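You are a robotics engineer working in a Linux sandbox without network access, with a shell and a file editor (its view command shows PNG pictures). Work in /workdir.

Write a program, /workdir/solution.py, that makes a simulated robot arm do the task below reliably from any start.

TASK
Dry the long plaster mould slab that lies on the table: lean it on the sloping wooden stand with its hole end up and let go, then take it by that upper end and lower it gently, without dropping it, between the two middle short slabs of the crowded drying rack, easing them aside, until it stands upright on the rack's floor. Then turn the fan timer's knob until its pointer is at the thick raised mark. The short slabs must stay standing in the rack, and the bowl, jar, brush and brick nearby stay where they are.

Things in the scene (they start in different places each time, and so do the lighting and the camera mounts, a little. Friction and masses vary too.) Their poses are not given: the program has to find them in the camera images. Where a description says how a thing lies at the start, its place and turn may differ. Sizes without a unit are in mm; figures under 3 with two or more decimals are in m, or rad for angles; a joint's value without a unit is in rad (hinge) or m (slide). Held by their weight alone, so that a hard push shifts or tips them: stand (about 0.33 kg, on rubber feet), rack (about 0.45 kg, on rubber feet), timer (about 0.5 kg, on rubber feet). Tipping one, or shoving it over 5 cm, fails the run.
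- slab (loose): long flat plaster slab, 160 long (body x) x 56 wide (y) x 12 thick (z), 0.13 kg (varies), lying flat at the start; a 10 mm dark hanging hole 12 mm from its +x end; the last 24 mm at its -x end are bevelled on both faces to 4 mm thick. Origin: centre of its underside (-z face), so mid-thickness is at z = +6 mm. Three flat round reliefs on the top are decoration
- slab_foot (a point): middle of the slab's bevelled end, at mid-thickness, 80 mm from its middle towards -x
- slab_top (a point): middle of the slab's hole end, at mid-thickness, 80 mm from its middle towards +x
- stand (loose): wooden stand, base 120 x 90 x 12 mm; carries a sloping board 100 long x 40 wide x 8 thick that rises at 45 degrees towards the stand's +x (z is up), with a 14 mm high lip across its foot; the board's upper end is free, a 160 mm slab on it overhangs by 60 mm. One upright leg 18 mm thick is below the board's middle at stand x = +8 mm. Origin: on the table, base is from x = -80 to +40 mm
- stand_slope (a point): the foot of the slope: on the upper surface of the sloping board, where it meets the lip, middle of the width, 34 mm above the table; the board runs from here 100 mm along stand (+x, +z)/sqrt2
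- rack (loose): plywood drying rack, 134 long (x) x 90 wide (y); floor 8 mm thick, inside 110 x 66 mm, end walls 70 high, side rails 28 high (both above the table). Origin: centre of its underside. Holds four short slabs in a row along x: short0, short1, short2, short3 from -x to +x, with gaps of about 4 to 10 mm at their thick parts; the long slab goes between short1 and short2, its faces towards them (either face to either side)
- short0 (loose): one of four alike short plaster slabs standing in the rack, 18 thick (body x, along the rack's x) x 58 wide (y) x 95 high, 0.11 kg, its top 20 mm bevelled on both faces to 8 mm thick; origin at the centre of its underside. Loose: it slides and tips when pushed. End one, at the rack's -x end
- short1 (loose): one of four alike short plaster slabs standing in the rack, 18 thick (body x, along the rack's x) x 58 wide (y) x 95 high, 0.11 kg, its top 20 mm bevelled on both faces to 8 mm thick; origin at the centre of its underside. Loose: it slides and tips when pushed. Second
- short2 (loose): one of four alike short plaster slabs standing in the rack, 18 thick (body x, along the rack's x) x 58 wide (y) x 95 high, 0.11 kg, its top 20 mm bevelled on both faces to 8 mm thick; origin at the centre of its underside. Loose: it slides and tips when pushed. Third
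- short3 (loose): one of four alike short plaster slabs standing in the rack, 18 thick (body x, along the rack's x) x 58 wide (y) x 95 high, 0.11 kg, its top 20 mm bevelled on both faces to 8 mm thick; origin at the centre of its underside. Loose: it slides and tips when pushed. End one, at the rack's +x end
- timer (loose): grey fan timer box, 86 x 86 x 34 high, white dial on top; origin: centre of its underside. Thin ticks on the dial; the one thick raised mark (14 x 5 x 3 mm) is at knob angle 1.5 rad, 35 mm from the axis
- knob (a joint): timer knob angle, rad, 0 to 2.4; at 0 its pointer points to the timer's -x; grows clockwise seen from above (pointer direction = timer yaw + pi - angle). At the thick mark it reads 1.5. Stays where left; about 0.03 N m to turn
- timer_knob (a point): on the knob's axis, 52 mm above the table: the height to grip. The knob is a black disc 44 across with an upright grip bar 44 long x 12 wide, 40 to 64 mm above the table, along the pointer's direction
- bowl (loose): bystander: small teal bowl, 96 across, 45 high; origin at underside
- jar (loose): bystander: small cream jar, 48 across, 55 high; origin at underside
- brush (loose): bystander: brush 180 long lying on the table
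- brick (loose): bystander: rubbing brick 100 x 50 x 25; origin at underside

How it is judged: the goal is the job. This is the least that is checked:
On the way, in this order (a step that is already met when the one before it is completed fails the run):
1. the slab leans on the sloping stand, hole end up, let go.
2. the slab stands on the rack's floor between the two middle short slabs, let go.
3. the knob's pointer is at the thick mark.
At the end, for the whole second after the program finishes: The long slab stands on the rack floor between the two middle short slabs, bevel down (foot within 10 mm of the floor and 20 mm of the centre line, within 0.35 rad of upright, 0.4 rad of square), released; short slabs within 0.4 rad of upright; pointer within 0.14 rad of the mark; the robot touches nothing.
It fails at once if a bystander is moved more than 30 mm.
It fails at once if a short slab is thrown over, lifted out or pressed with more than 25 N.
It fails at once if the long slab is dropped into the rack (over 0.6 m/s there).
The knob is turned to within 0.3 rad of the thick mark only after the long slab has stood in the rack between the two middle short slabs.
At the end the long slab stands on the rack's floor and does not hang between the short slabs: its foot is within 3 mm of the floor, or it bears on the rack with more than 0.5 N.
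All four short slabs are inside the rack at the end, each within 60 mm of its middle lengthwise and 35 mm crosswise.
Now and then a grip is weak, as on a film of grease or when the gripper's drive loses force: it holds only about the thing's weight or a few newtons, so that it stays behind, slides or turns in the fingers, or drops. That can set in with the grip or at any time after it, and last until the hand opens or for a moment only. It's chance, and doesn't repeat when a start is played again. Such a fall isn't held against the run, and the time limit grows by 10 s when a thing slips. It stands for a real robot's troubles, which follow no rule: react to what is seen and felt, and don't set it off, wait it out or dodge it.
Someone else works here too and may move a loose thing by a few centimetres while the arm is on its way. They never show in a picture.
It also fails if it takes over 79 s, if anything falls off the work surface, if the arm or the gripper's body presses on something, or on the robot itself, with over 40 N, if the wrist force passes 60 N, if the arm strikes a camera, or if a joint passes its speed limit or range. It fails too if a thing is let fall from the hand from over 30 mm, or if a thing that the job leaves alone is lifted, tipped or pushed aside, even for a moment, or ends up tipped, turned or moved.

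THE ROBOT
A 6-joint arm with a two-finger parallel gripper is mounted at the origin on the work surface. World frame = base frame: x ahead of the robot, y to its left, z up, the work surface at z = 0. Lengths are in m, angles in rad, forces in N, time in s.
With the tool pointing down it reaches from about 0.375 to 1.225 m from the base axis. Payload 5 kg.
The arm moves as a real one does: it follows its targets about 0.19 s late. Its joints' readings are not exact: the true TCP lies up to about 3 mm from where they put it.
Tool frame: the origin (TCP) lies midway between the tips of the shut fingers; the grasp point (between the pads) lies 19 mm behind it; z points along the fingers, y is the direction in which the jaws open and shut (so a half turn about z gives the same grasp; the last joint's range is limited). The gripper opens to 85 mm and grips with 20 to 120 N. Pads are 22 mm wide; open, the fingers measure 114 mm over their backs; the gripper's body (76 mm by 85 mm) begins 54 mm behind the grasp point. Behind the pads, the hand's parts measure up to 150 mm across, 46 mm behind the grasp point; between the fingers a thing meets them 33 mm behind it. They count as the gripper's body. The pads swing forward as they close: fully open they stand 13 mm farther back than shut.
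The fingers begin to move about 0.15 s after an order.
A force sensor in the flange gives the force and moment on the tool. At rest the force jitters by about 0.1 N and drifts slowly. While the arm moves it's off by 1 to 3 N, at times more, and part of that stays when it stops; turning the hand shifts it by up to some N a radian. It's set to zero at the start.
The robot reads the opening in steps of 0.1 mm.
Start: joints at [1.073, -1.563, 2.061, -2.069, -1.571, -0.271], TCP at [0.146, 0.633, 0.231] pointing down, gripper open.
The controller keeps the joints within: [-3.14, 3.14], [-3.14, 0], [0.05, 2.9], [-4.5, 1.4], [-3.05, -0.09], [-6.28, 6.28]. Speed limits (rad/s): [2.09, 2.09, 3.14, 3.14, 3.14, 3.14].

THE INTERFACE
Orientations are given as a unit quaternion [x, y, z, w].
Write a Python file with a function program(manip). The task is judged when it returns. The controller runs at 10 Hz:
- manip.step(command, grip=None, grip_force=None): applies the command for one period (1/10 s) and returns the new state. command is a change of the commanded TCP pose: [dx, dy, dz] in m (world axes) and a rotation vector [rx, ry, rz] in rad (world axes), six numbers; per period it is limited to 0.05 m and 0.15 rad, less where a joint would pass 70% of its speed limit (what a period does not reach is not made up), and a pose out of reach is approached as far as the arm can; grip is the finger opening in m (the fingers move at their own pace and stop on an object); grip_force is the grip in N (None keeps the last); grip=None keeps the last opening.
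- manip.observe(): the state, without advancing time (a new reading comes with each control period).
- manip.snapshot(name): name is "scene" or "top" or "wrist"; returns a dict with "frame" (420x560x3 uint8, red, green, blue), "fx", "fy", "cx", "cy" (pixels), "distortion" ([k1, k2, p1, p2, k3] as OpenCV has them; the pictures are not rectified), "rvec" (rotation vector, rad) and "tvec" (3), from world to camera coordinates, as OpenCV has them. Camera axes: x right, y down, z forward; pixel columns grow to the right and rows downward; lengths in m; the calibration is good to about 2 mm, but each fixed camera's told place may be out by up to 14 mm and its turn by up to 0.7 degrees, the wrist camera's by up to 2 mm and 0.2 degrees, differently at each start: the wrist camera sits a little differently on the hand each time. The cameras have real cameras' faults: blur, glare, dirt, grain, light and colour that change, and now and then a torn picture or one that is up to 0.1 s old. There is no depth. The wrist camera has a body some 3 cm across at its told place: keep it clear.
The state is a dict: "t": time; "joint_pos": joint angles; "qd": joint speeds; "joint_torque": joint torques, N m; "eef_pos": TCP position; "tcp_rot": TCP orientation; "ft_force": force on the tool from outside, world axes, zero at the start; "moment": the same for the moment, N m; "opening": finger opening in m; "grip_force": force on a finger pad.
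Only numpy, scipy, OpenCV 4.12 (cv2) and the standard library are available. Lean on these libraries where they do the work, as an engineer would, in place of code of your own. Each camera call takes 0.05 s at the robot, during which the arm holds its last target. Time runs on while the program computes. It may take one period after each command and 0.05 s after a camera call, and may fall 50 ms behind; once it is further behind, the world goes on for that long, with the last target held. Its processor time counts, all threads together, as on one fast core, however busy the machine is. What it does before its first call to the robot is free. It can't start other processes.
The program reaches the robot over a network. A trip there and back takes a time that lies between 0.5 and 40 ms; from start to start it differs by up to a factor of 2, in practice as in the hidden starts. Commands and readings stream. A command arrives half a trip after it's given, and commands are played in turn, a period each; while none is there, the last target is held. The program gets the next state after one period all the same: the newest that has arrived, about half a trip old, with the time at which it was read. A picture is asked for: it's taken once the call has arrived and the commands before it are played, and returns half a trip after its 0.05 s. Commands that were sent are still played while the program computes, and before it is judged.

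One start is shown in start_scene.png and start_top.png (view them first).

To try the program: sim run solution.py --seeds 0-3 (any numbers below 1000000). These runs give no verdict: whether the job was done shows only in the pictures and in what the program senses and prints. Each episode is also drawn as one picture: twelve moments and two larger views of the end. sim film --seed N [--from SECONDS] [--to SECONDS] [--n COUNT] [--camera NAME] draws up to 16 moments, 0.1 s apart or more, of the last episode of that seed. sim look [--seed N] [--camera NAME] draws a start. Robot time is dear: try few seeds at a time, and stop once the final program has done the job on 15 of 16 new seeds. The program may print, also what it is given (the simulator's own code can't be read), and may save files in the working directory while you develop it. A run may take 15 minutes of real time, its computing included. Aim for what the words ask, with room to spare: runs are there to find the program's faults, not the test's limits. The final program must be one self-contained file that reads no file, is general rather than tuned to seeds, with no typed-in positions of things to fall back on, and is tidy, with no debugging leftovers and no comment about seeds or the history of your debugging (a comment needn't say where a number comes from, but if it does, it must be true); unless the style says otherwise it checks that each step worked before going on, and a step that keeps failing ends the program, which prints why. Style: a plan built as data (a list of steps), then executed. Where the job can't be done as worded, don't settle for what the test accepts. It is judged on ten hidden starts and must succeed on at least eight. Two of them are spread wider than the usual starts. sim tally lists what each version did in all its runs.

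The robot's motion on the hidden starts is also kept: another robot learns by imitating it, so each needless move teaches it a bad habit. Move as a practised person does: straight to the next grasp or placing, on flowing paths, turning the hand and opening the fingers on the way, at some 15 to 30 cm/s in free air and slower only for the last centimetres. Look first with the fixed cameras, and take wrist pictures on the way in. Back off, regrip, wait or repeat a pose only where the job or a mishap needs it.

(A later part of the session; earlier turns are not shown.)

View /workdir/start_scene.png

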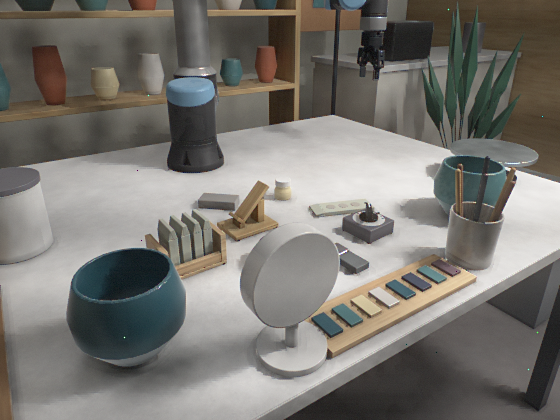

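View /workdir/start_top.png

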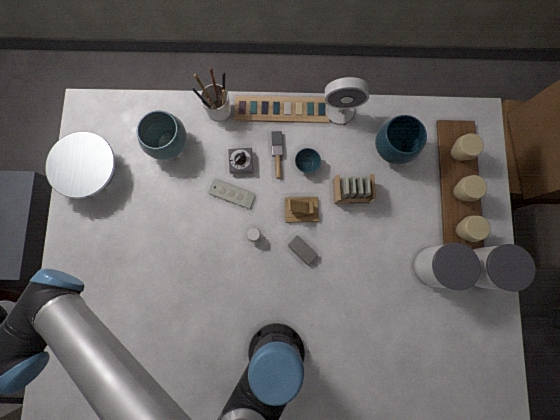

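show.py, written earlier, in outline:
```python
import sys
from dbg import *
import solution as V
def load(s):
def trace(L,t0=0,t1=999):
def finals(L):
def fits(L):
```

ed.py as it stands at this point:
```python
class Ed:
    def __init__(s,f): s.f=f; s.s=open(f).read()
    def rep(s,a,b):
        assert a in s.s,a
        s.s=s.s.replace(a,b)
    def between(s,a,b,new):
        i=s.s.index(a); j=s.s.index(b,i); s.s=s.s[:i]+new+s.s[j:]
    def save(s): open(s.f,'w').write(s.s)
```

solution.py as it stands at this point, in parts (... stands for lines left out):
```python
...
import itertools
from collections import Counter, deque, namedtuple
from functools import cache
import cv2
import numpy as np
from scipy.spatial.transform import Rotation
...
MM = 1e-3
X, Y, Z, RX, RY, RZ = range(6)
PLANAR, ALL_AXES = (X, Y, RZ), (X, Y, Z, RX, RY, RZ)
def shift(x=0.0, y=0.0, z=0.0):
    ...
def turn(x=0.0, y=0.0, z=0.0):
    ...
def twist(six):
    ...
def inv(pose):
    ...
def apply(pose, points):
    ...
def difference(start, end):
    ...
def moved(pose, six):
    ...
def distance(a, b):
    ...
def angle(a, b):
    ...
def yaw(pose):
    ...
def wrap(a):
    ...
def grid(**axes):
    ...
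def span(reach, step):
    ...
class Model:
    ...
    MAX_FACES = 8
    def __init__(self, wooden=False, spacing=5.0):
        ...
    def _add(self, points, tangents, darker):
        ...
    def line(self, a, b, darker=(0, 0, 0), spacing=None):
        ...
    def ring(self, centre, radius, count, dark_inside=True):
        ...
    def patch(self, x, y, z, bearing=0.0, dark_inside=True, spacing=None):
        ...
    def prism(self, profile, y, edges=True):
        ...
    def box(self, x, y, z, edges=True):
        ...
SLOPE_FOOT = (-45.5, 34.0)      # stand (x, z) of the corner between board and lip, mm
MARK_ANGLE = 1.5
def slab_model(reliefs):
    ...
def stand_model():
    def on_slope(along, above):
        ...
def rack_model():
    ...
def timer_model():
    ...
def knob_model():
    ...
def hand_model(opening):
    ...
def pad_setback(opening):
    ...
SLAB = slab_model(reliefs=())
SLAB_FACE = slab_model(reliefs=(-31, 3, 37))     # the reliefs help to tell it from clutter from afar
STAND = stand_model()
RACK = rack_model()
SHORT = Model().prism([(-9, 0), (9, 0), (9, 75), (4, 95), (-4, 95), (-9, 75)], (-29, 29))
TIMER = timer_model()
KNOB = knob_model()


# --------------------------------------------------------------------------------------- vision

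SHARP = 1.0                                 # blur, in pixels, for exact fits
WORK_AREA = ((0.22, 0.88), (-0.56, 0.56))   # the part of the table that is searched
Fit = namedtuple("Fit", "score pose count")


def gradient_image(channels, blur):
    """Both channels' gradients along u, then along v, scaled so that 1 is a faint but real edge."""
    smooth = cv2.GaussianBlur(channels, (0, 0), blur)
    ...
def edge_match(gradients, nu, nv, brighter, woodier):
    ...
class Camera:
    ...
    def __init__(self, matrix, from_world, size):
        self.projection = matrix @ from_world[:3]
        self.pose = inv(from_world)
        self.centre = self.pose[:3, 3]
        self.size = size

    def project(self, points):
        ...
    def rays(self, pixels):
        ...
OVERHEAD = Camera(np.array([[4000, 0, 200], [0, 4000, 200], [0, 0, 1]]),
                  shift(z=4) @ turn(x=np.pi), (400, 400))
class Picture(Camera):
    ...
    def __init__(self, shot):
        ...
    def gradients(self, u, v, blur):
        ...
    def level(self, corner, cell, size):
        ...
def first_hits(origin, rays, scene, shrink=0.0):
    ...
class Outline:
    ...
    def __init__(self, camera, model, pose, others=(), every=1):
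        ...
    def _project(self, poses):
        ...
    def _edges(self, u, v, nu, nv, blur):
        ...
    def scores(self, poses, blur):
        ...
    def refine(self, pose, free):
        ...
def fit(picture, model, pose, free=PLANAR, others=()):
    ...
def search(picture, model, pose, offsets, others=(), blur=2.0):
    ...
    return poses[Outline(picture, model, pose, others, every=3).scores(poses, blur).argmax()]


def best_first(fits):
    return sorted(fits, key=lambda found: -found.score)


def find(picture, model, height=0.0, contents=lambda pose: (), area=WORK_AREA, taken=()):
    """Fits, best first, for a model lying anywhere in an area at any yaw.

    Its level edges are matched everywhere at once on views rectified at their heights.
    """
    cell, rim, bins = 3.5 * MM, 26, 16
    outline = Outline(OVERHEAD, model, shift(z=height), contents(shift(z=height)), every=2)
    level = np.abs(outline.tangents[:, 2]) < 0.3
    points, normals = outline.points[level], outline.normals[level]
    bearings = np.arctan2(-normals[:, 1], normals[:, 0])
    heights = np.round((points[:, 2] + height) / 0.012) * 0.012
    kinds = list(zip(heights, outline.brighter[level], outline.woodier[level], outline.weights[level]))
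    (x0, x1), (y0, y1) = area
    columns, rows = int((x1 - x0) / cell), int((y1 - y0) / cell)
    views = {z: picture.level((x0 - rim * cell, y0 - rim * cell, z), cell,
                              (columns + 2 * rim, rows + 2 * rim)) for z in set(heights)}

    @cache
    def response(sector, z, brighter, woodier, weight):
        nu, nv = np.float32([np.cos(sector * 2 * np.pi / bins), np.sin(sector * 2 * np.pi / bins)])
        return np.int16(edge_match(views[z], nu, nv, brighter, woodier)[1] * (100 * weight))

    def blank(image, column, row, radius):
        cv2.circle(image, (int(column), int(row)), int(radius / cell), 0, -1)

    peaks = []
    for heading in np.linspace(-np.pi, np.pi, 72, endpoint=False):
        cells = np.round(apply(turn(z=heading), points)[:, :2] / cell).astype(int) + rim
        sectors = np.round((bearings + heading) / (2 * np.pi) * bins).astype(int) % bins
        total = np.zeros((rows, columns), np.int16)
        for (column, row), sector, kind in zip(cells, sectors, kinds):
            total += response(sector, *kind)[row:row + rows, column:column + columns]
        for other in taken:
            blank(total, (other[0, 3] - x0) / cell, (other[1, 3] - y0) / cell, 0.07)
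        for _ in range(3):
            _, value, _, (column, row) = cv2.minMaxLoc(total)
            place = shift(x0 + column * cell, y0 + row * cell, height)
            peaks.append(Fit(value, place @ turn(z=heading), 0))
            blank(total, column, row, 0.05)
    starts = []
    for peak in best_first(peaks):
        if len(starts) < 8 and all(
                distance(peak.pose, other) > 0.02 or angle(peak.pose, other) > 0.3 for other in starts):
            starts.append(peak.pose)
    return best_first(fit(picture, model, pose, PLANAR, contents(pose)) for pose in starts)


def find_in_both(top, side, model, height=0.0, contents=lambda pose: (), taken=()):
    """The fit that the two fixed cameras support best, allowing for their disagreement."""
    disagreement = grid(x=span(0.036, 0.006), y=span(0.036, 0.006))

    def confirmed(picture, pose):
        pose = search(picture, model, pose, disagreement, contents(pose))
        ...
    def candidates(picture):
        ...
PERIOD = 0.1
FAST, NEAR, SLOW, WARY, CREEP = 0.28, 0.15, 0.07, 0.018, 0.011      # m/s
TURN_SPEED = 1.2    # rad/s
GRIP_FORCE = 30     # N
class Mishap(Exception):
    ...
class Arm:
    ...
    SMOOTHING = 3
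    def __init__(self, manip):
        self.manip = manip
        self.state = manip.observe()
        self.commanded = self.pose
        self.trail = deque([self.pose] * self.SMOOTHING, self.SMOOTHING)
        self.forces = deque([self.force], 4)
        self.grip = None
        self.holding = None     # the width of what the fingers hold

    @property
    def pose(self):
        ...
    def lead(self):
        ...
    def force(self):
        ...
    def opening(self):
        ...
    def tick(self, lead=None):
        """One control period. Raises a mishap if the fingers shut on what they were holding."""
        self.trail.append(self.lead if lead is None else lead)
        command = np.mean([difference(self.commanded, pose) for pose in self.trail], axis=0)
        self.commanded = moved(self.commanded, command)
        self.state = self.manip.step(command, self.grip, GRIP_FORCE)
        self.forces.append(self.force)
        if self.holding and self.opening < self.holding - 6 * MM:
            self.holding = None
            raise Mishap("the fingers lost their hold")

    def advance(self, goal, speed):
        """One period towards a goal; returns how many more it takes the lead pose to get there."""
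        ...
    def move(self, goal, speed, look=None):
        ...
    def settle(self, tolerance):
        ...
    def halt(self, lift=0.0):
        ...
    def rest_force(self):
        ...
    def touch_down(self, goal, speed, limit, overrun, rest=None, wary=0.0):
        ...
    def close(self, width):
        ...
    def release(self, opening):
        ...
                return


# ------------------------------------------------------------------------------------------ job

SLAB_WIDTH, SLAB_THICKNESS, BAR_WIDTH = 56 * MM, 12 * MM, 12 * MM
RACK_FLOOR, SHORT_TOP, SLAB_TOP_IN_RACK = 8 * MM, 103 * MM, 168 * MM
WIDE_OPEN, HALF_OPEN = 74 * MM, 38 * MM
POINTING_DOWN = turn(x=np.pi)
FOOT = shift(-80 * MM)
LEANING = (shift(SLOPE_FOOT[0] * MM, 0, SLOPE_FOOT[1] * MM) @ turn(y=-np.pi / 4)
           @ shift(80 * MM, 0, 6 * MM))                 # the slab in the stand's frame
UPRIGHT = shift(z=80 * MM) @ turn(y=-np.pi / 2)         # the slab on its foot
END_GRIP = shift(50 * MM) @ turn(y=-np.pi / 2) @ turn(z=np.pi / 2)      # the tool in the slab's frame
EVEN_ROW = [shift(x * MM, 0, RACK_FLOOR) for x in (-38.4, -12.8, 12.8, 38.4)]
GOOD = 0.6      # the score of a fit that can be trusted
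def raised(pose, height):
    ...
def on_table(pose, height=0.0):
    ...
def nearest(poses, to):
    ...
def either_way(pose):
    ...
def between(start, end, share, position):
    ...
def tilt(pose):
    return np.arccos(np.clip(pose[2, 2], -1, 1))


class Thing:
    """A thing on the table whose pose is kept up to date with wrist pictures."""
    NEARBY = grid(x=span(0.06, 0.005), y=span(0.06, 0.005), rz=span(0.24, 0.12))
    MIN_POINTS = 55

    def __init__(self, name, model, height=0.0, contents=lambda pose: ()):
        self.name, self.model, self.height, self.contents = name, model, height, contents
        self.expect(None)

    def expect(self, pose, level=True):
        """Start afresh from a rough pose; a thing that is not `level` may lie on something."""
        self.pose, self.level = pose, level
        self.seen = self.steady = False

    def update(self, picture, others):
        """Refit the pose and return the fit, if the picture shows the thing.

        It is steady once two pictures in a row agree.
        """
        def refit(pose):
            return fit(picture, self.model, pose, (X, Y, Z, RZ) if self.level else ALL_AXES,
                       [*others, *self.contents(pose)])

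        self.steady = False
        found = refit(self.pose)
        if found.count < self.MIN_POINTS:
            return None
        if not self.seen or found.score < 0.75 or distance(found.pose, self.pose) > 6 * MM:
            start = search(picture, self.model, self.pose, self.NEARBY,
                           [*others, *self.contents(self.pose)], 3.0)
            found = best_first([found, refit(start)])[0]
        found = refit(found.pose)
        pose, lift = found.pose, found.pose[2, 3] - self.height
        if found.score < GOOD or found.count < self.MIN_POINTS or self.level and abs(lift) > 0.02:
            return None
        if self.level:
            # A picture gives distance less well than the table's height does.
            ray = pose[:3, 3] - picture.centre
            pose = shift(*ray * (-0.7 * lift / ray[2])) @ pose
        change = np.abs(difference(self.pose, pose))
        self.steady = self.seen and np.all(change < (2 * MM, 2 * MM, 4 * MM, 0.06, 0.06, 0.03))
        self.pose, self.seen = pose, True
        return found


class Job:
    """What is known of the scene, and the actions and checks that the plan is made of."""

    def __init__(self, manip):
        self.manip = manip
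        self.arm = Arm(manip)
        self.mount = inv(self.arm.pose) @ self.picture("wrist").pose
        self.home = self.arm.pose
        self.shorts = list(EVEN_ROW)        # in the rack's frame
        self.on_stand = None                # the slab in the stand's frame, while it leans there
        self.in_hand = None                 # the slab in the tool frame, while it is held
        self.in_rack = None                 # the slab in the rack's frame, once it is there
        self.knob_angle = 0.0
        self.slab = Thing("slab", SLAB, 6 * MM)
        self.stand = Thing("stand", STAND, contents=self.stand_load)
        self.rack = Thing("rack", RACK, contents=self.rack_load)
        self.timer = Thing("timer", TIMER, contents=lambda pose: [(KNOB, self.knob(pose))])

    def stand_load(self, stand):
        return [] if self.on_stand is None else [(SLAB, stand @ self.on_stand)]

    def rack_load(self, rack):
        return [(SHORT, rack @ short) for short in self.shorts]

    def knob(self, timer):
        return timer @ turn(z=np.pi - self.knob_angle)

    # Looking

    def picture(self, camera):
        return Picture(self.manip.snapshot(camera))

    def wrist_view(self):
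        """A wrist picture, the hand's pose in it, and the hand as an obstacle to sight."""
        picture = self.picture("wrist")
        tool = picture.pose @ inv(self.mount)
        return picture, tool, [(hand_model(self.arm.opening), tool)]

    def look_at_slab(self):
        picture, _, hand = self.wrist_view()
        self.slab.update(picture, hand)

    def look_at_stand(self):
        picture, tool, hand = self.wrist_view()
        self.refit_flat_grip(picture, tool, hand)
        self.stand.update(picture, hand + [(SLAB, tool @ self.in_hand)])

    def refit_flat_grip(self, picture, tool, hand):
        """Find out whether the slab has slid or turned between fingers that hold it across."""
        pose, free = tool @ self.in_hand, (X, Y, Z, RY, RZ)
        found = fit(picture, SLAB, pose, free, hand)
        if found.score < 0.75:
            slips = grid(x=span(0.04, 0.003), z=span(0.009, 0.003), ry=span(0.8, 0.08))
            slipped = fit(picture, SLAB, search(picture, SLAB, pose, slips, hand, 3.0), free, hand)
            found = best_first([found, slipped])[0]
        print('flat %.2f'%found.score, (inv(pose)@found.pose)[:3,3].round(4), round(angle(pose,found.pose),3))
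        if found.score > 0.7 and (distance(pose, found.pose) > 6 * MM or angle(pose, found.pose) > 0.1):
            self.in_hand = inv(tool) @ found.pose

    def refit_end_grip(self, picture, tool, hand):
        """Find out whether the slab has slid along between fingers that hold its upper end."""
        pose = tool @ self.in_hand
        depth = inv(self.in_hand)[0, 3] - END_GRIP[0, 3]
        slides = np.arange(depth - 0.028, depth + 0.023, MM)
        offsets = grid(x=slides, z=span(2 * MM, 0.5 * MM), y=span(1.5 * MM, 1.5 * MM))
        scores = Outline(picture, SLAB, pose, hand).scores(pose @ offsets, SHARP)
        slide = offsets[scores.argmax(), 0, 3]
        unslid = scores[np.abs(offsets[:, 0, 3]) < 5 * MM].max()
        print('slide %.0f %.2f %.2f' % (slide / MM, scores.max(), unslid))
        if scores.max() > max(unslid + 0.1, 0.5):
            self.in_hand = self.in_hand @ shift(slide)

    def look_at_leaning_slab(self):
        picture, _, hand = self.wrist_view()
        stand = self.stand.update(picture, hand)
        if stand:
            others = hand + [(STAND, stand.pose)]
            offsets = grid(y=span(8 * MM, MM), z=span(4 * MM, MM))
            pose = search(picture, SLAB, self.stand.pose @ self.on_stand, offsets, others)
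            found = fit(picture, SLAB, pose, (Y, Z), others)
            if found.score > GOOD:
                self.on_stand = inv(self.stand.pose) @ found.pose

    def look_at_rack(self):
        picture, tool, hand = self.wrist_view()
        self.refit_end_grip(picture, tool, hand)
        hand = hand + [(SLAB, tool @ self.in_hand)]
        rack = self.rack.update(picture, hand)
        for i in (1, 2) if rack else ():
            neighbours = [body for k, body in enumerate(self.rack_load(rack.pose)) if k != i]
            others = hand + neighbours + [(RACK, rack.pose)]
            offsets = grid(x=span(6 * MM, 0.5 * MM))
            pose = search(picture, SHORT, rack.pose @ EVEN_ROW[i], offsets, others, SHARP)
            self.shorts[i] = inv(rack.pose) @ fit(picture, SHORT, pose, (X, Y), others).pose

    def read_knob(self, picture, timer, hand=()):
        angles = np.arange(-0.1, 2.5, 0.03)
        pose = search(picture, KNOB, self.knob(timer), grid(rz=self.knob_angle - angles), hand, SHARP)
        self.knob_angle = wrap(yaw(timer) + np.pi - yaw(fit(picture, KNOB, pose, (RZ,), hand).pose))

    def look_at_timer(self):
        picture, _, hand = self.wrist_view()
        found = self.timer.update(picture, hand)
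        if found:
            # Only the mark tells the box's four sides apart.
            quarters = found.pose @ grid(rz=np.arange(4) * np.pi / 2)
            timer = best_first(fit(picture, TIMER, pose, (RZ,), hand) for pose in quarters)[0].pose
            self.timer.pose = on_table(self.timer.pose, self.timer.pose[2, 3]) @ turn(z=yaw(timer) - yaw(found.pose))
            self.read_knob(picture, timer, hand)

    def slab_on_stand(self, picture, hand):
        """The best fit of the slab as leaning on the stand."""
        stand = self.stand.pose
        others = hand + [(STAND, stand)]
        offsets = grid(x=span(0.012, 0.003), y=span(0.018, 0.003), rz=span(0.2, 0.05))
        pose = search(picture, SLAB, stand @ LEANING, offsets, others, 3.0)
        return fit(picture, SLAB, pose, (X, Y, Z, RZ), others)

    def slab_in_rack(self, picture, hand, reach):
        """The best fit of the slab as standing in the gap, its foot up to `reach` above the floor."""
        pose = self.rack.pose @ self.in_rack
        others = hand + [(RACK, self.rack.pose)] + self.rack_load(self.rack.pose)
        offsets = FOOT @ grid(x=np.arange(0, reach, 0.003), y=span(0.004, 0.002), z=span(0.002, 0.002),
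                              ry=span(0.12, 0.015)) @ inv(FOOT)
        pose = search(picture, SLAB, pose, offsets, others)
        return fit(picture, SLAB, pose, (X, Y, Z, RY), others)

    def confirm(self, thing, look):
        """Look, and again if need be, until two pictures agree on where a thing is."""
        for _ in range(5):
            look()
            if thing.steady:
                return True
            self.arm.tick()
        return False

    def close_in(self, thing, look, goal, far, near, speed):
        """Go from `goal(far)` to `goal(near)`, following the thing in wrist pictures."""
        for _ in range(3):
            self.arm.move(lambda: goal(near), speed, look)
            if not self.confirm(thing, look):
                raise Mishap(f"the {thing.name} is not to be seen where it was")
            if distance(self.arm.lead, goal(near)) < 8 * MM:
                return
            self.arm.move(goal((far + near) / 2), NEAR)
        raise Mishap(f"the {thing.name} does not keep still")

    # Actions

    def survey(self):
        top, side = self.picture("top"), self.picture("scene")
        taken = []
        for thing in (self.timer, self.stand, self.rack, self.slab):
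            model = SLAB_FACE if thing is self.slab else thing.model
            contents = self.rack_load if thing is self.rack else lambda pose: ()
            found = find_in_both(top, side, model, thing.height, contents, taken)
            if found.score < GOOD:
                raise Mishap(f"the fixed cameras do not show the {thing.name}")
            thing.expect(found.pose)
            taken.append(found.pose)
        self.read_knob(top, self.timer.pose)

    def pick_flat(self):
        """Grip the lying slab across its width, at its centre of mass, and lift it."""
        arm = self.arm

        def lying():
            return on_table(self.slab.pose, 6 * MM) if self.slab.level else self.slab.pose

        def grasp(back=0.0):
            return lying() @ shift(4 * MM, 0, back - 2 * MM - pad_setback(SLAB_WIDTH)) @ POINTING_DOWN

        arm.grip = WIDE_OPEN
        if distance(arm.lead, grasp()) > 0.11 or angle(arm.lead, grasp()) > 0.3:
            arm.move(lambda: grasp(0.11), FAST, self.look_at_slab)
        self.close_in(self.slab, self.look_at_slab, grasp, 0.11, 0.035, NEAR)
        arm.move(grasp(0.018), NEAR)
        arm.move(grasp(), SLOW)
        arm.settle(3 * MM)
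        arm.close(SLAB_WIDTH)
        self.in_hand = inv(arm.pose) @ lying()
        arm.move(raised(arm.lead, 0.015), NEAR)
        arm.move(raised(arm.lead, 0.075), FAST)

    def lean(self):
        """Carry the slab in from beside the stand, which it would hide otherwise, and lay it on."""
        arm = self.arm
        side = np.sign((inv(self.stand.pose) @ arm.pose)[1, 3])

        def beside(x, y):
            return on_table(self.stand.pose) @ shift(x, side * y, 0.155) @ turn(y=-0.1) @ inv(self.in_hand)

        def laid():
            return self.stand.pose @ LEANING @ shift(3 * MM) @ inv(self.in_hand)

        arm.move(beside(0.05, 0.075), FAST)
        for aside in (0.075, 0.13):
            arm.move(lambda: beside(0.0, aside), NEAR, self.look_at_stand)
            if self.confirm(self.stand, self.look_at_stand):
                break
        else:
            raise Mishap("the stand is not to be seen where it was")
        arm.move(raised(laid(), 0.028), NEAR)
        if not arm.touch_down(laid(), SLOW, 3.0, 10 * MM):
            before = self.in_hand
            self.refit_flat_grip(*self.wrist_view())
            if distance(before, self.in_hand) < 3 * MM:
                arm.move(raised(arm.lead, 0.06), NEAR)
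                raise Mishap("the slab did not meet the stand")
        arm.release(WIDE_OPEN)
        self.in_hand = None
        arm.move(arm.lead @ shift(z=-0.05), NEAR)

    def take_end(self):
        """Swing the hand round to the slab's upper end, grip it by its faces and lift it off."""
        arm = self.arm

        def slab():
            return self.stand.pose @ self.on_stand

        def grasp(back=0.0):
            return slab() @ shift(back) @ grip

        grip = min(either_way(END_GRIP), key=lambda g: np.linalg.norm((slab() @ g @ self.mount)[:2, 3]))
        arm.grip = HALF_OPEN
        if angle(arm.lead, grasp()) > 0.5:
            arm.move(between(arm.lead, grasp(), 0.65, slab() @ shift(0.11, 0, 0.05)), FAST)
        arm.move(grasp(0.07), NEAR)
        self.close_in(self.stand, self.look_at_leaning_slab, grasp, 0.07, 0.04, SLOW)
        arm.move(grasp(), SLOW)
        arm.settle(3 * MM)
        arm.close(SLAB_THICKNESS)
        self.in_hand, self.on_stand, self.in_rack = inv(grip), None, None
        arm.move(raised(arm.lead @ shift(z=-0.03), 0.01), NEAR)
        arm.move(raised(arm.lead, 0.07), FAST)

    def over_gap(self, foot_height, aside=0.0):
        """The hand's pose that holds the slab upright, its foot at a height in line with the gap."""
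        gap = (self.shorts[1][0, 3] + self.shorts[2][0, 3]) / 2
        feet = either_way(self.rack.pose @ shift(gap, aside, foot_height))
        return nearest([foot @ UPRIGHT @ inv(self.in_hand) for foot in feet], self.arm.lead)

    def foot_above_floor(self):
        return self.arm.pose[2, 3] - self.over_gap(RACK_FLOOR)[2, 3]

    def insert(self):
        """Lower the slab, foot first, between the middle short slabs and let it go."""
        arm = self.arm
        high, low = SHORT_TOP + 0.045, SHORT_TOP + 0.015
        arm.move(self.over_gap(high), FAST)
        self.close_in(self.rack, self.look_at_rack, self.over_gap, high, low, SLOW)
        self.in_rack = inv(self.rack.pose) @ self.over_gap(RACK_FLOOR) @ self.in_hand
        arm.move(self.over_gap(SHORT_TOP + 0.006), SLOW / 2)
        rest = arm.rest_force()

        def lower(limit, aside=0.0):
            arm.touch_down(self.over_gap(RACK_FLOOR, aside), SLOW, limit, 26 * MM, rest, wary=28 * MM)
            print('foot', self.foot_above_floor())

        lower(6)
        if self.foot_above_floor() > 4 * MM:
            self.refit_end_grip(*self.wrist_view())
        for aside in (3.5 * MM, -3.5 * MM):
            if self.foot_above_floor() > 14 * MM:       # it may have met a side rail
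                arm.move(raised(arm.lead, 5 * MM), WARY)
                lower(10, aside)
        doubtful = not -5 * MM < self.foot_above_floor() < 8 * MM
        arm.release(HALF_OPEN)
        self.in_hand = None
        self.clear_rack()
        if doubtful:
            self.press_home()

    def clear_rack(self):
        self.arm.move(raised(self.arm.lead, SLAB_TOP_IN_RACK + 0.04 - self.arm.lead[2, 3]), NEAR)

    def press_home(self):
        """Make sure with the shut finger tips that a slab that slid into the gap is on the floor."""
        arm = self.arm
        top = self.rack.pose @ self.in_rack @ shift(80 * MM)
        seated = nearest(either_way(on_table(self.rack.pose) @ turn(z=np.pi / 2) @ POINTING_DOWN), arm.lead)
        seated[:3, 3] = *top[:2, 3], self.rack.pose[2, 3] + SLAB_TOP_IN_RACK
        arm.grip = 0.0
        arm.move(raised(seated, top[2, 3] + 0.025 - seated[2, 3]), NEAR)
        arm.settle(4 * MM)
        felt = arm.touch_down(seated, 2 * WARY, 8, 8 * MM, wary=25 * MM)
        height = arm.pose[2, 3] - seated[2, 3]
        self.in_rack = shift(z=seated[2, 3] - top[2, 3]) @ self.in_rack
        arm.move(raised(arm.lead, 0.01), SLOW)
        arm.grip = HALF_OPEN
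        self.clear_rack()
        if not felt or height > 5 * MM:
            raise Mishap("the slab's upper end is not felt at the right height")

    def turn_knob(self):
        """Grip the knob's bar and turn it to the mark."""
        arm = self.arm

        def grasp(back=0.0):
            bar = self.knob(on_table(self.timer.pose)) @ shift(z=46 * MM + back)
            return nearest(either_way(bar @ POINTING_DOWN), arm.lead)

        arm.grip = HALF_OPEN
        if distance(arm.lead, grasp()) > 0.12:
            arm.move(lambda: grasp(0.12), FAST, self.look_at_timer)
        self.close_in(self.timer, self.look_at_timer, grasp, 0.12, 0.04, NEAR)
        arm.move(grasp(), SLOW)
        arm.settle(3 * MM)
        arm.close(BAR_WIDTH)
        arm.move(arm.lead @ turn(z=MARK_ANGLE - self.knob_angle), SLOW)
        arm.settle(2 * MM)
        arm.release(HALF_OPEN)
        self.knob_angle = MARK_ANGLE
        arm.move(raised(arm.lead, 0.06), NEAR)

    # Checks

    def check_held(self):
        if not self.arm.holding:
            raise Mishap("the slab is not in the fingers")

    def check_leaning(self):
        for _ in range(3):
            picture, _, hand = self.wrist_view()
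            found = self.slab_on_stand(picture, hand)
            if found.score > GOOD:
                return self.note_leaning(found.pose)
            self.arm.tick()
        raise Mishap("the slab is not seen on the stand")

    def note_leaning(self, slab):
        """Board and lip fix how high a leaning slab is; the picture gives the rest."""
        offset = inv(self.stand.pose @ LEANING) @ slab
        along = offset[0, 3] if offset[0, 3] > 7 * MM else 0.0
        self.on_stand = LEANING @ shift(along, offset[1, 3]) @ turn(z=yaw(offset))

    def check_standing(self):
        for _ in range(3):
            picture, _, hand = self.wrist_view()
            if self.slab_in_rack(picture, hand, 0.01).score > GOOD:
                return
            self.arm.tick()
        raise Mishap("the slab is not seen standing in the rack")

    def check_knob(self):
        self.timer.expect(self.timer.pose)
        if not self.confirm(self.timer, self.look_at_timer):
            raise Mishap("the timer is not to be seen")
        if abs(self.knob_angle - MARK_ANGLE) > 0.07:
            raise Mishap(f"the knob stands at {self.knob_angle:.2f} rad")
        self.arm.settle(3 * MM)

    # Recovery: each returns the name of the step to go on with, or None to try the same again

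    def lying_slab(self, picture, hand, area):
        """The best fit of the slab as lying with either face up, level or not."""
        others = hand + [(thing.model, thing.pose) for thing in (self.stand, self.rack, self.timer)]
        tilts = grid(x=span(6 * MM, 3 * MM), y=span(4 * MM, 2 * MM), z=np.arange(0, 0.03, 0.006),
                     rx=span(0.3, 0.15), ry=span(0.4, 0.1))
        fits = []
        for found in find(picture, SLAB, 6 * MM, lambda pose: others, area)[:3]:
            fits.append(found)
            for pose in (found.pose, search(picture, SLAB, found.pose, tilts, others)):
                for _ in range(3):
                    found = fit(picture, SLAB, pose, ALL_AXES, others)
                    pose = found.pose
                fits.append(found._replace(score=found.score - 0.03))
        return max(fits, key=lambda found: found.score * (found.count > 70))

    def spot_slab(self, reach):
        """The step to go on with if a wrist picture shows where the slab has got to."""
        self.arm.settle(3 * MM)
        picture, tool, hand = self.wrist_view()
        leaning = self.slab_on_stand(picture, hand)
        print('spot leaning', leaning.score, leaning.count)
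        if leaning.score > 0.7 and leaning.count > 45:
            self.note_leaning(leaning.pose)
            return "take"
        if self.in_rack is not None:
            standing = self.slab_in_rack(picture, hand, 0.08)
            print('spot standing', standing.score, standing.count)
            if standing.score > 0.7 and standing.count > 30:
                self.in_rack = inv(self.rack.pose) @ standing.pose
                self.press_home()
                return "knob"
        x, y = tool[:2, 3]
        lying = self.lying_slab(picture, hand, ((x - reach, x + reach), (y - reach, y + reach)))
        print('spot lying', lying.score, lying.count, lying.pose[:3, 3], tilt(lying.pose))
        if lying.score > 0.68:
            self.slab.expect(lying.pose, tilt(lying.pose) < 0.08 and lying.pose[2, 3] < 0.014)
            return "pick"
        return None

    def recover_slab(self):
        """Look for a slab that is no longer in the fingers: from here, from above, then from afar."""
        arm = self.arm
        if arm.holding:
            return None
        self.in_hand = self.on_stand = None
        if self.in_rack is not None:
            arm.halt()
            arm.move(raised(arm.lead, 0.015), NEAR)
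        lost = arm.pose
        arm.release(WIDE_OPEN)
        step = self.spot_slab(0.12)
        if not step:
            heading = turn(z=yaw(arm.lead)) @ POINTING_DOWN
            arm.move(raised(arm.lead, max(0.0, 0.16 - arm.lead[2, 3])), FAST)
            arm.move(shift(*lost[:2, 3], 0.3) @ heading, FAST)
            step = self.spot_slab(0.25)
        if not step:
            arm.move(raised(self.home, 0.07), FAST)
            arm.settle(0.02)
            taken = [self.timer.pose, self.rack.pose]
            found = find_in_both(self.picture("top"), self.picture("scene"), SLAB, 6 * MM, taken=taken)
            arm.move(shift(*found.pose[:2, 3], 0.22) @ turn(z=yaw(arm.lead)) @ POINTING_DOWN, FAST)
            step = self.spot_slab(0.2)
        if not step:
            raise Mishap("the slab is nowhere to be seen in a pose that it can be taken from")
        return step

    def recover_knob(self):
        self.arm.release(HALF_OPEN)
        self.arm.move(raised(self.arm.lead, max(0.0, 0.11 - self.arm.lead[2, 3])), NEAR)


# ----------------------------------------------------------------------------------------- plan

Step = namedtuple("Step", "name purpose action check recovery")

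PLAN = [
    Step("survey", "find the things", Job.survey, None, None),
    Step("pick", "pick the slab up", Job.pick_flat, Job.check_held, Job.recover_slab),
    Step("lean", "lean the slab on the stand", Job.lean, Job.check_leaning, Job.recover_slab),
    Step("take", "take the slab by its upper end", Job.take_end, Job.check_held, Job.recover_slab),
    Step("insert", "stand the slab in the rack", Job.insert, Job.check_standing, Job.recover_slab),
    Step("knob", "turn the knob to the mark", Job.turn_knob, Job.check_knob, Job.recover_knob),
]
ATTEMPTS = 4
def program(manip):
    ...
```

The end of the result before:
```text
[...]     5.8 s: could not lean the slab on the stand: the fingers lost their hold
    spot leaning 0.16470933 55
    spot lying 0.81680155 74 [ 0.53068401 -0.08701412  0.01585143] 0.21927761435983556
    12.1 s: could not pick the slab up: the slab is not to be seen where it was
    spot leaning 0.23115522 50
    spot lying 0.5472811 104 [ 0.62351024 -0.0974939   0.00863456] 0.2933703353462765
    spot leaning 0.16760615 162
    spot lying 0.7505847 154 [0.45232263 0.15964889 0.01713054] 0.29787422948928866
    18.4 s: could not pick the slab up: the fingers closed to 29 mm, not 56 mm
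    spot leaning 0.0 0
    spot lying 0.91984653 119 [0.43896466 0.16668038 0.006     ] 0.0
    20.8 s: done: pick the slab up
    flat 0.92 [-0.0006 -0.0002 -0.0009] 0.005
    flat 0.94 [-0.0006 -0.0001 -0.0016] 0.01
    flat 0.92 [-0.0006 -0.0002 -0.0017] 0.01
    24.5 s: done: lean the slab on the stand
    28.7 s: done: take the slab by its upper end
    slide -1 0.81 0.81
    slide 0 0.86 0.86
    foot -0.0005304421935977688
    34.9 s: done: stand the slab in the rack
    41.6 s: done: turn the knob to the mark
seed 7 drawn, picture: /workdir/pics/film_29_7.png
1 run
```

```bash
cd /workdir; cat > t10.py <<'E'
from show import *
s=sys.argv[1]; t0,t1=map(float,sys.argv[2:4])
L=load(s); ims=[]
for i,(n,p,st) in enumerate(L['shots']):
    if n=='wrist' and t0<st['t']<t1:
        f=[x for x in L['fits'] if x[0]==i and x[1]=='SLAB']
        if not f: continue
        b=max(f,key=lambda x:x[2]*(x[4]>45))
        ims.append(overlay(V,p,[(V.SLAB,b[3])],zoom=.85,size=(560,420),centre=(280,210),txt='%d t%.1f %.2f n%d z%.0f tilt%.2f'%(i,st['t'],b[2],b[4],b[3][2,3]*1000,V.tilt(b[3]))))
sheet(ims[:20],4,'pics/a.png')
E
python3 t10.py 7 5 20
```

View /workdir/pics/a.png

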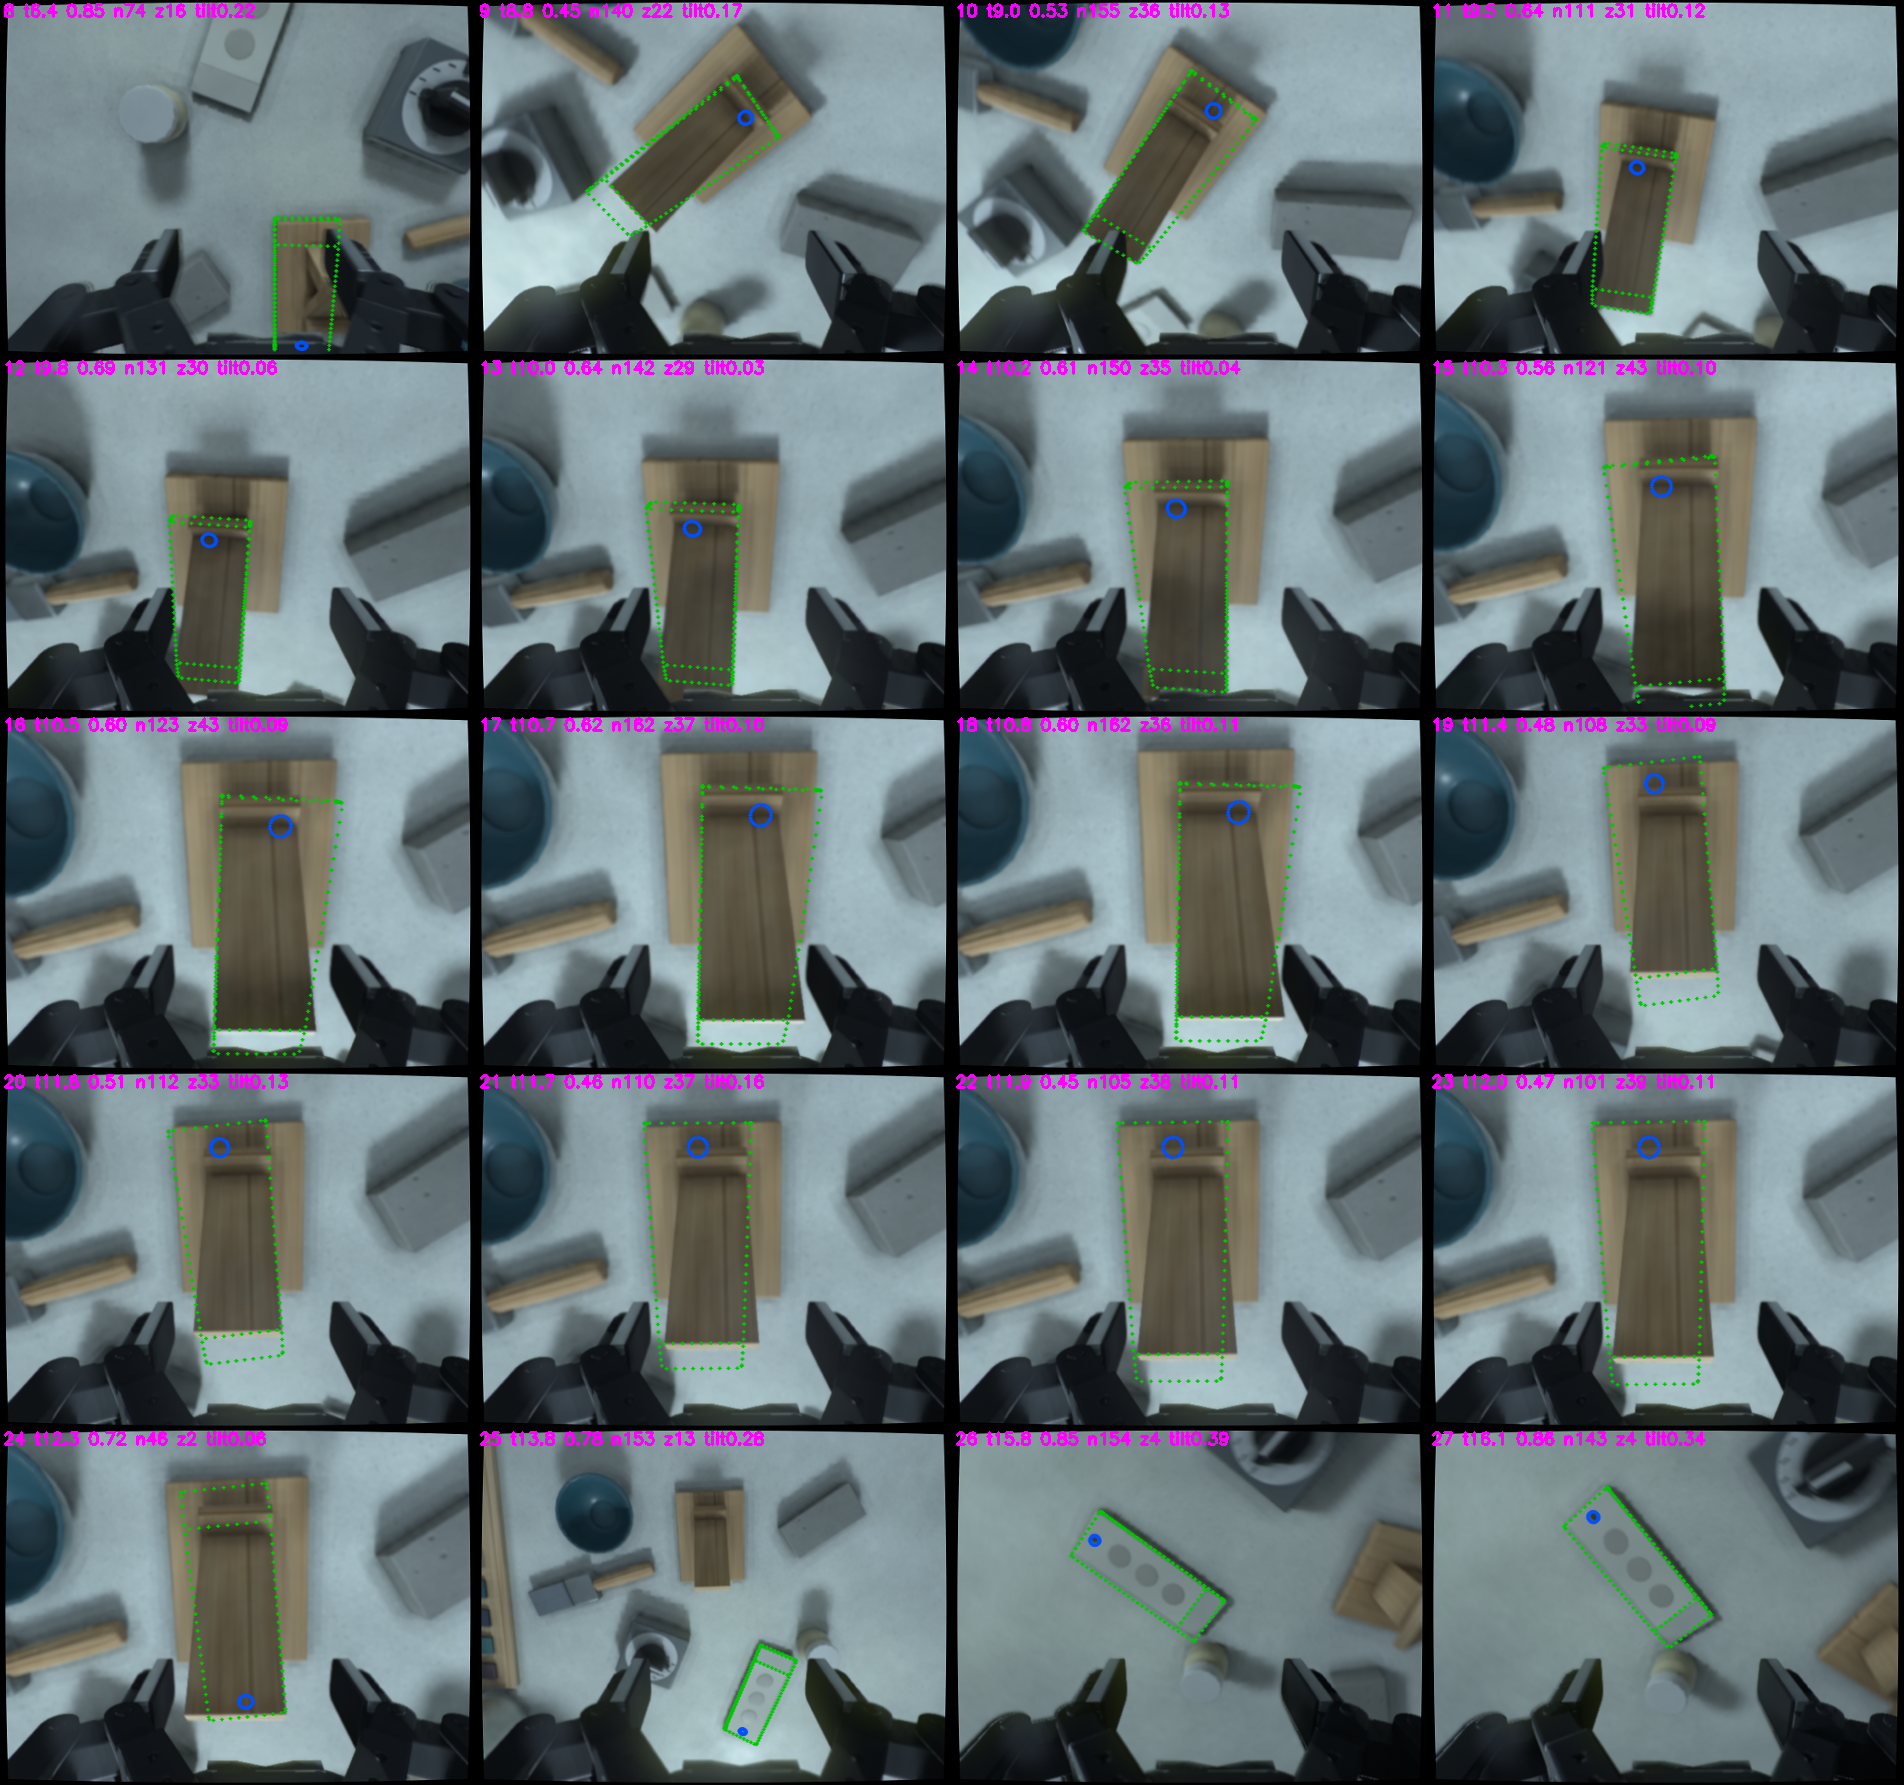

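```bash
cd /workdir && python3 - <<'E'
from ed import *
e=Ed('vision.py')
e.rep("WORK_AREA = ((0.22, 0.88), (-0.56, 0.56))","WORK_AREA = ((0.22, 0.82), (-0.54, 0.54))")
e.rep(", area=WORK_AREA, taken=()):",", taken=()):")
e.rep("lying anywhere in an area at any yaw","lying anywhere in the work area at any yaw")
e.rep("= area\n","= WORK_AREA\n")
e.s+='''def dark_spots(picture, radius, count):
    """The pixels that are most distinctly darker than a whole circle around them."""
    light = cv2.GaussianBlur(picture.channels[..., 0], (0, 0), radius / 3)
    reach = round(1.8 * radius)
    circle = cv2.circle(np.zeros((2 * reach + 1,) * 2, np.uint8), (reach, reach), reach, 1)
    contrast = cv2.erode(light, circle) - light
    rows, columns = np.nonzero((contrast > 0.1) & (contrast == cv2.dilate(contrast, np.ones_like(circle))))
    best = np.argsort(-contrast[rows, columns])[:count]
    return np.c_[columns[best], rows[best]]


@cache
def resting_poses():
    """Ways in which a fallen slab may rest, as poses that have the hole's mouth on the z axis."""
    poses = []
    for pitch, roll, base in [*itertools.product(span(0.9, 0.15), (-0.3, 0, 0.3), (0.0,)),
                              (0, 0, 0.015), (0, 0, 0.03), (0, 0, 0.103)]:
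        pose = turn(y=pitch) @ turn(x=roll) @ shift(-68 * MM, 0, -6 * MM)
        poses.append(grid(rz=np.arange(0, 2 * np.pi, 0.06)) @ shift(z=base - lowest(pose)) @ pose)
    return np.concatenate(poses)


def lowest(slab):
    return apply(slab, SLAB.points)[:, 2].min()


def find_fallen(picture, others):
    """Fits, best first, for a slab that rests level or propped up, found by way of its hole."""
    poses = resting_poses()
    hole_heights = (poses @ (68 * MM, 0, 6 * MM, 1))[:, 2]
    radius = 5 * MM * picture.focal_length / (picture.centre[2] - 0.02)
    rim = Outline(OVERHEAD, SLAB, np.eye(4), every=2)
    rim.camera = picture
    fits = []
    for ray in picture.rays(dark_spots(picture, radius, 6)):
        if first_hits(picture.centre, ray[None], others)[0][0] < 0.2:
            continue
        placed = poses.copy()
        placed[:, :2, 3] += picture.centre[:2] + np.outer(hole_heights - picture.centre[2], ray[:2] / ray[2])
        scores = rim.scores(placed, 2.0)
        level = (poses[:, 2, 2] > 0.999) & (poses[:, 2, 3] < 0.01)
        for pose, free, handicap in ((placed[(scores * level).argmax()], PLANAR, 0.0),
                                     (placed[scores.argmax()], ALL_AXES, 0.06)):
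            found = fit(picture, SLAB, fit(picture, SLAB, pose, free, others).pose, free, others)
            if found.count > 80 and lowest(found.pose) > -6 * MM:
                fits.append(found._replace(score=found.score - handicap))
    return best_first(fits)


'''
e.rep('''        self.size = size
''','''        self.focal_length = matrix[0, 0]
        self.size = size
''')
e.save()
e=Ed('task.py')
e.between("    def lying_slab(","    def recover_knob(",'''    def spot_slab(self):
        """The step to go on with if a wrist picture shows where the slab has got to."""
        self.arm.settle(3 * MM)
        picture, _, hand = self.wrist_view()
        leaning = self.slab_on_stand(picture, hand)
        print('spot leaning', leaning.score, leaning.count)
        if leaning.score > 0.72 and leaning.count > 70:
            self.note_leaning(leaning.pose)
            return "take"
        fallen = find_fallen(picture, hand + self.furniture())
        print('spot lying', [(round(f.score,2), f.count, f.pose[:3, 3].round(3), round(tilt(f.pose),2)) for f in fallen[:2]])
        if fallen and fallen[0].score > 0.7:
            pose = fallen[0].pose
            level = tilt(pose) < 0.06 and pose[2, 3] < 0.012
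            self.fallen |= not level or distance(pose, self.slab.pose) > 0.02
            self.slab.expect(on_table(pose, 6 * MM) if level else pose, level)
            return "pick"
        if self.in_rack is not None:
            standing = self.slab_in_rack(picture, hand, 0.08)
            print('spot standing', standing.score, standing.count)
            if standing.score > 0.7 and standing.count > 30:
                self.in_rack = inv(self.rack.pose) @ standing.pose
                return "press"
        return None

    def recover_slab(self):
        """Look for a slab that is no longer in the fingers: from here, from above, then from afar."""
        arm = self.arm
        if arm.holding:
            return None
        lost = self.slab.pose if self.in_hand is None else arm.last_held @ self.in_hand
        if self.in_rack is not None:
            arm.halt(0.01)
            self.clear_rack()
        elif self.in_hand is None:
            lost = arm.pose
            arm.release(WIDE_OPEN)
            arm.move(arm.lead @ shift(z=-0.04), NEAR)
        self.in_hand = self.on_stand = None
        arm.release(WIDE_OPEN)

        def look_down_on(place, aside=(0.0, 0.0)):
            arm.move(raised(arm.lead, max(0.0, 0.16 - arm.lead[2, 3])), FAST)
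            arm.move(shift(*place[:2, 3], 0.27) @ turn(z=yaw(arm.lead)) @ shift(*aside) @ POINTING_DOWN, FAST)
            return self.spot_slab()

        step = self.spot_slab() or look_down_on(lost) or look_down_on(lost, (-0.08, 0.12))
        if not step:
            arm.move(raised(self.home, 0.07), FAST)
            arm.settle(0.02)
            found = find_in_both(self.picture("top"), self.picture("scene"), SLAB, 6 * MM,
                                 taken=[self.timer.pose, self.rack.pose])
            step = look_down_on(found.pose)
        if not step:
            raise Mishap("the slab is not to be seen in a pose that it can be taken from")
        return step

''')
e.rep('''    def knob(self, timer):''','''    def furniture(self):
        things = (self.stand, self.rack, self.timer)
        return [body for thing in things for body in [(thing.model, thing.pose), *thing.contents(thing.pose)]]

    def knob(self, timer):''')
e.rep('''        self.knob_angle = 0.0
''','''        self.fallen = False                 # whether the slab has been dropped among the other things
        self.knob_angle = 0.0
''')
e.rep('''        self.holding = None     # the width of what the fingers hold
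''','''        self.holding = None             # the width of what the fingers hold
        self.last_held = self.pose      # where they last held it
''')
e.rep('''            raise Mishap("the fingers lost their hold")
''','''            raise Mishap("the fingers lost their hold")
        if self.holding and self.state["grip_force"] > 0.5:
            self.last_held = self.pose
''')
e.between("    def pick_flat(","    def lean(",'''    def flat_grasp(self, along=CENTRE_OF_MASS, back=0.0):
        """The hand's pose that holds the lying slab across, the finger tips 4 mm from its underside."""
        return self.lying() @ shift(along, 0, back - 2 * MM - pad_setback(SLAB_WIDTH)) @ POINTING_DOWN

    def lying(self):
        return on_table(self.slab.pose, 6 * MM) if self.slab.level else self.slab.pose

    def reach_for_slab(self):
        arm = self.arm

        def grasp(back=0.0):
            return self.flat_grasp(back=back)

        if distance(arm.lead, grasp()) > 0.14:
            arm.move(lambda: grasp(0.11), FAST, self.look_at_slab)
        self.close_in(self.slab, self.look_at_slab, grasp, 0.11, 0.035, NEAR)
        arm.move(grasp(0.018), NEAR)
        arm.move(grasp(), SLOW)
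        arm.settle(3 * MM)

    def feel_for_slab(self):
        """Reach for a slab that has fallen among other things, where the fingers find room."""
        arm = self.arm

        def above(height):
            return raised(self.flat_grasp(), height)

        def has_room(along):
            tips = apply(self.flat_grasp(along, 0.015), grid(x=(-0.012, 0.012), y=(-0.05, -0.036, 0.036, 0.05))[:, :3, 3])
            origin = self.flat_grasp(along, 2.0)[:3, 3]
            return first_hits(origin, tips - origin, self.furniture())[0].min() > 1

        arm.move(above(0.15), FAST)
        self.close_in(self.slab, self.look_at_slab, above, 0.15, 0.11, SLOW)
        for along in filter(has_room, (CENTRE_OF_MASS, 0.03, -0.022, 0.05, -0.04)):
            grasp = self.flat_grasp(along)
            arm.move(raised(grasp, 0.065), NEAR)
            arm.settle(4 * MM)
            arm.touch_down(grasp, 1.4 * WARY, 3, 0.0)
            if distance(arm.pose, grasp) < 5 * MM:
                return
            arm.move(raised(grasp, 0.065), SLOW)
        raise Mishap("there is no room for the fingers beside the slab")

    def pick_flat(self):
        """Grip the lying slab across its width and lift it."""
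        arm = self.arm
        arm.grip = WIDE_OPEN
        self.in_rack = None
        if self.fallen:
            self.feel_for_slab()
        else:
            self.reach_for_slab()
        arm.close(SLAB_WIDTH)
        self.in_hand = inv(arm.pose) @ self.lying()
        arm.move(raised(arm.lead, 0.015), NEAR)
        arm.move(raised(arm.lead, 0.14 if self.fallen else 0.075), FAST)

''')
e.rep("WIDE_OPEN, HALF_OPEN =","CENTRE_OF_MASS = 4 * MM     # from the slab's middle towards its hole\nWIDE_OPEN, HALF_OPEN =")
e.rep('''        doubtful = not -5 * MM < self.foot_above_floor() < 8 * MM
''','''        self.seated = -5 * MM < self.foot_above_floor() < 8 * MM
''')
e.rep('''        if doubtful:
            self.press_home()
''','')
e.rep('''        arm = self.arm
        top = self.rack.pose @ self.in_rack''','''        if self.seated:
            return
        arm = self.arm
        top = self.rack.pose @ self.in_rack''')
e.rep('''"""Make sure with the shut finger tips that a slab that slid into the gap is on the floor."""''','''"""If the slab slid in the fingers or out of them, push it to the floor with their shut tips."""''')
e.rep('''        self.knob_angle = 0.0
''','''        self.seated = False                 # whether it was felt to reach the rack's floor
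        self.knob_angle = 0.0
''')
e.rep('''    Step("knob",''','''    Step("press", "make sure that it is on the rack's floor", Job.press_home, None, Job.recover_slab),
    Step("knob",''')
e.save()
E
cat vision.py task.py > solution.py; cat > t11.py <<'E'
from show import *
from solution import *
import time
L=load(7); mount=inv(tool(L['shots'][0][2]))@Picture(L['shots'][0][1]).pose
for i in (4,5,8,9,12,16,24,25,26,27,28,30,34):
    p=Picture(L['shots'][i][1]); t=time.process_time(); r=find_fallen(p,[(hand_model(L['shots'][i][2]['opening']),p.pose@inv(mount))])
    print(i,round(time.process_time()-t,2),[(round(float(f.score),2), f.count, (f.pose[:3, 3]*1000).round().tolist(), round(float(tilt(f.pose)),2)) for f in r[:3]])
E
python3 t11.py
```

```text
4 0.04 [(0.85, 135, [436.0, 303.0, 6.0], 0.0)]
5 0.03 [(0.88, 162, [437.0, 301.0, 6.0], 0.0)]
8 0.05 [(0.35, 106, [636.0, 68.0, 6.0], 0.0), (0.35, 118, [624.0, 61.0, 26.0], 0.41)]
9 0.07 [(0.51, 132, [636.0, 39.0, 6.0], 0.0), (0.43, 100, [635.0, 4.0, 6.0], 0.0), (0.31, 99, [637.0, -65.0, 69.0], 0.94)]
12 0.05 [(0.46, 92, [643.0, -70.0, 69.0], 0.92), (0.39, 131, [549.0, -40.0, 6.0], 0.0), (0.38, 136, [532.0, -77.0, 37.0], 0.44)]
16 0.05 [(0.36, 83, [673.0, -78.0, 6.0], 0.0), (0.35, 127, [631.0, 22.0, 6.0], 0.0)]
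24 0.03 [(0.45, 110, [631.0, 13.0, 6.0], 0.0), (0.4, 82, [632.0, -19.0, 53.0], 0.54)]
25 0.03 [(0.58, 144, [635.0, 41.0, 6.0], 0.0)]
26 0.07 [(0.84, 143, [453.0, 163.0, 6.0], 0.0), (0.76, 150, [451.0, 162.0, 9.0], 0.19), (0.43, 90, [530.0, -41.0, 40.0], 0.47)]
27 0.07 [(0.85, 144, [454.0, 163.0, 6.0], 0.0), (0.63, 162, [462.0, 158.0, 23.0], 0.39), (0.38, 162, [560.0, 43.0, 6.0], 0.0)]
28 0.07 [(0.89, 145, [454.0, 163.0, 6.0], 0.0), (0.43, 95, [556.0, 33.0, 6.0], 0.0), (0.42, 115, [600.0, 71.0, 6.0], 0.0)]
30 0.05 [(0.92, 162, [454.0, 163.0, 6.0], 0.0)]
34 0.04 [(0.88, 111, [439.0, 167.0, 6.0], 0.0), (0.84, 112, [439.0, 167.0, 5.0], 0.02)]
```

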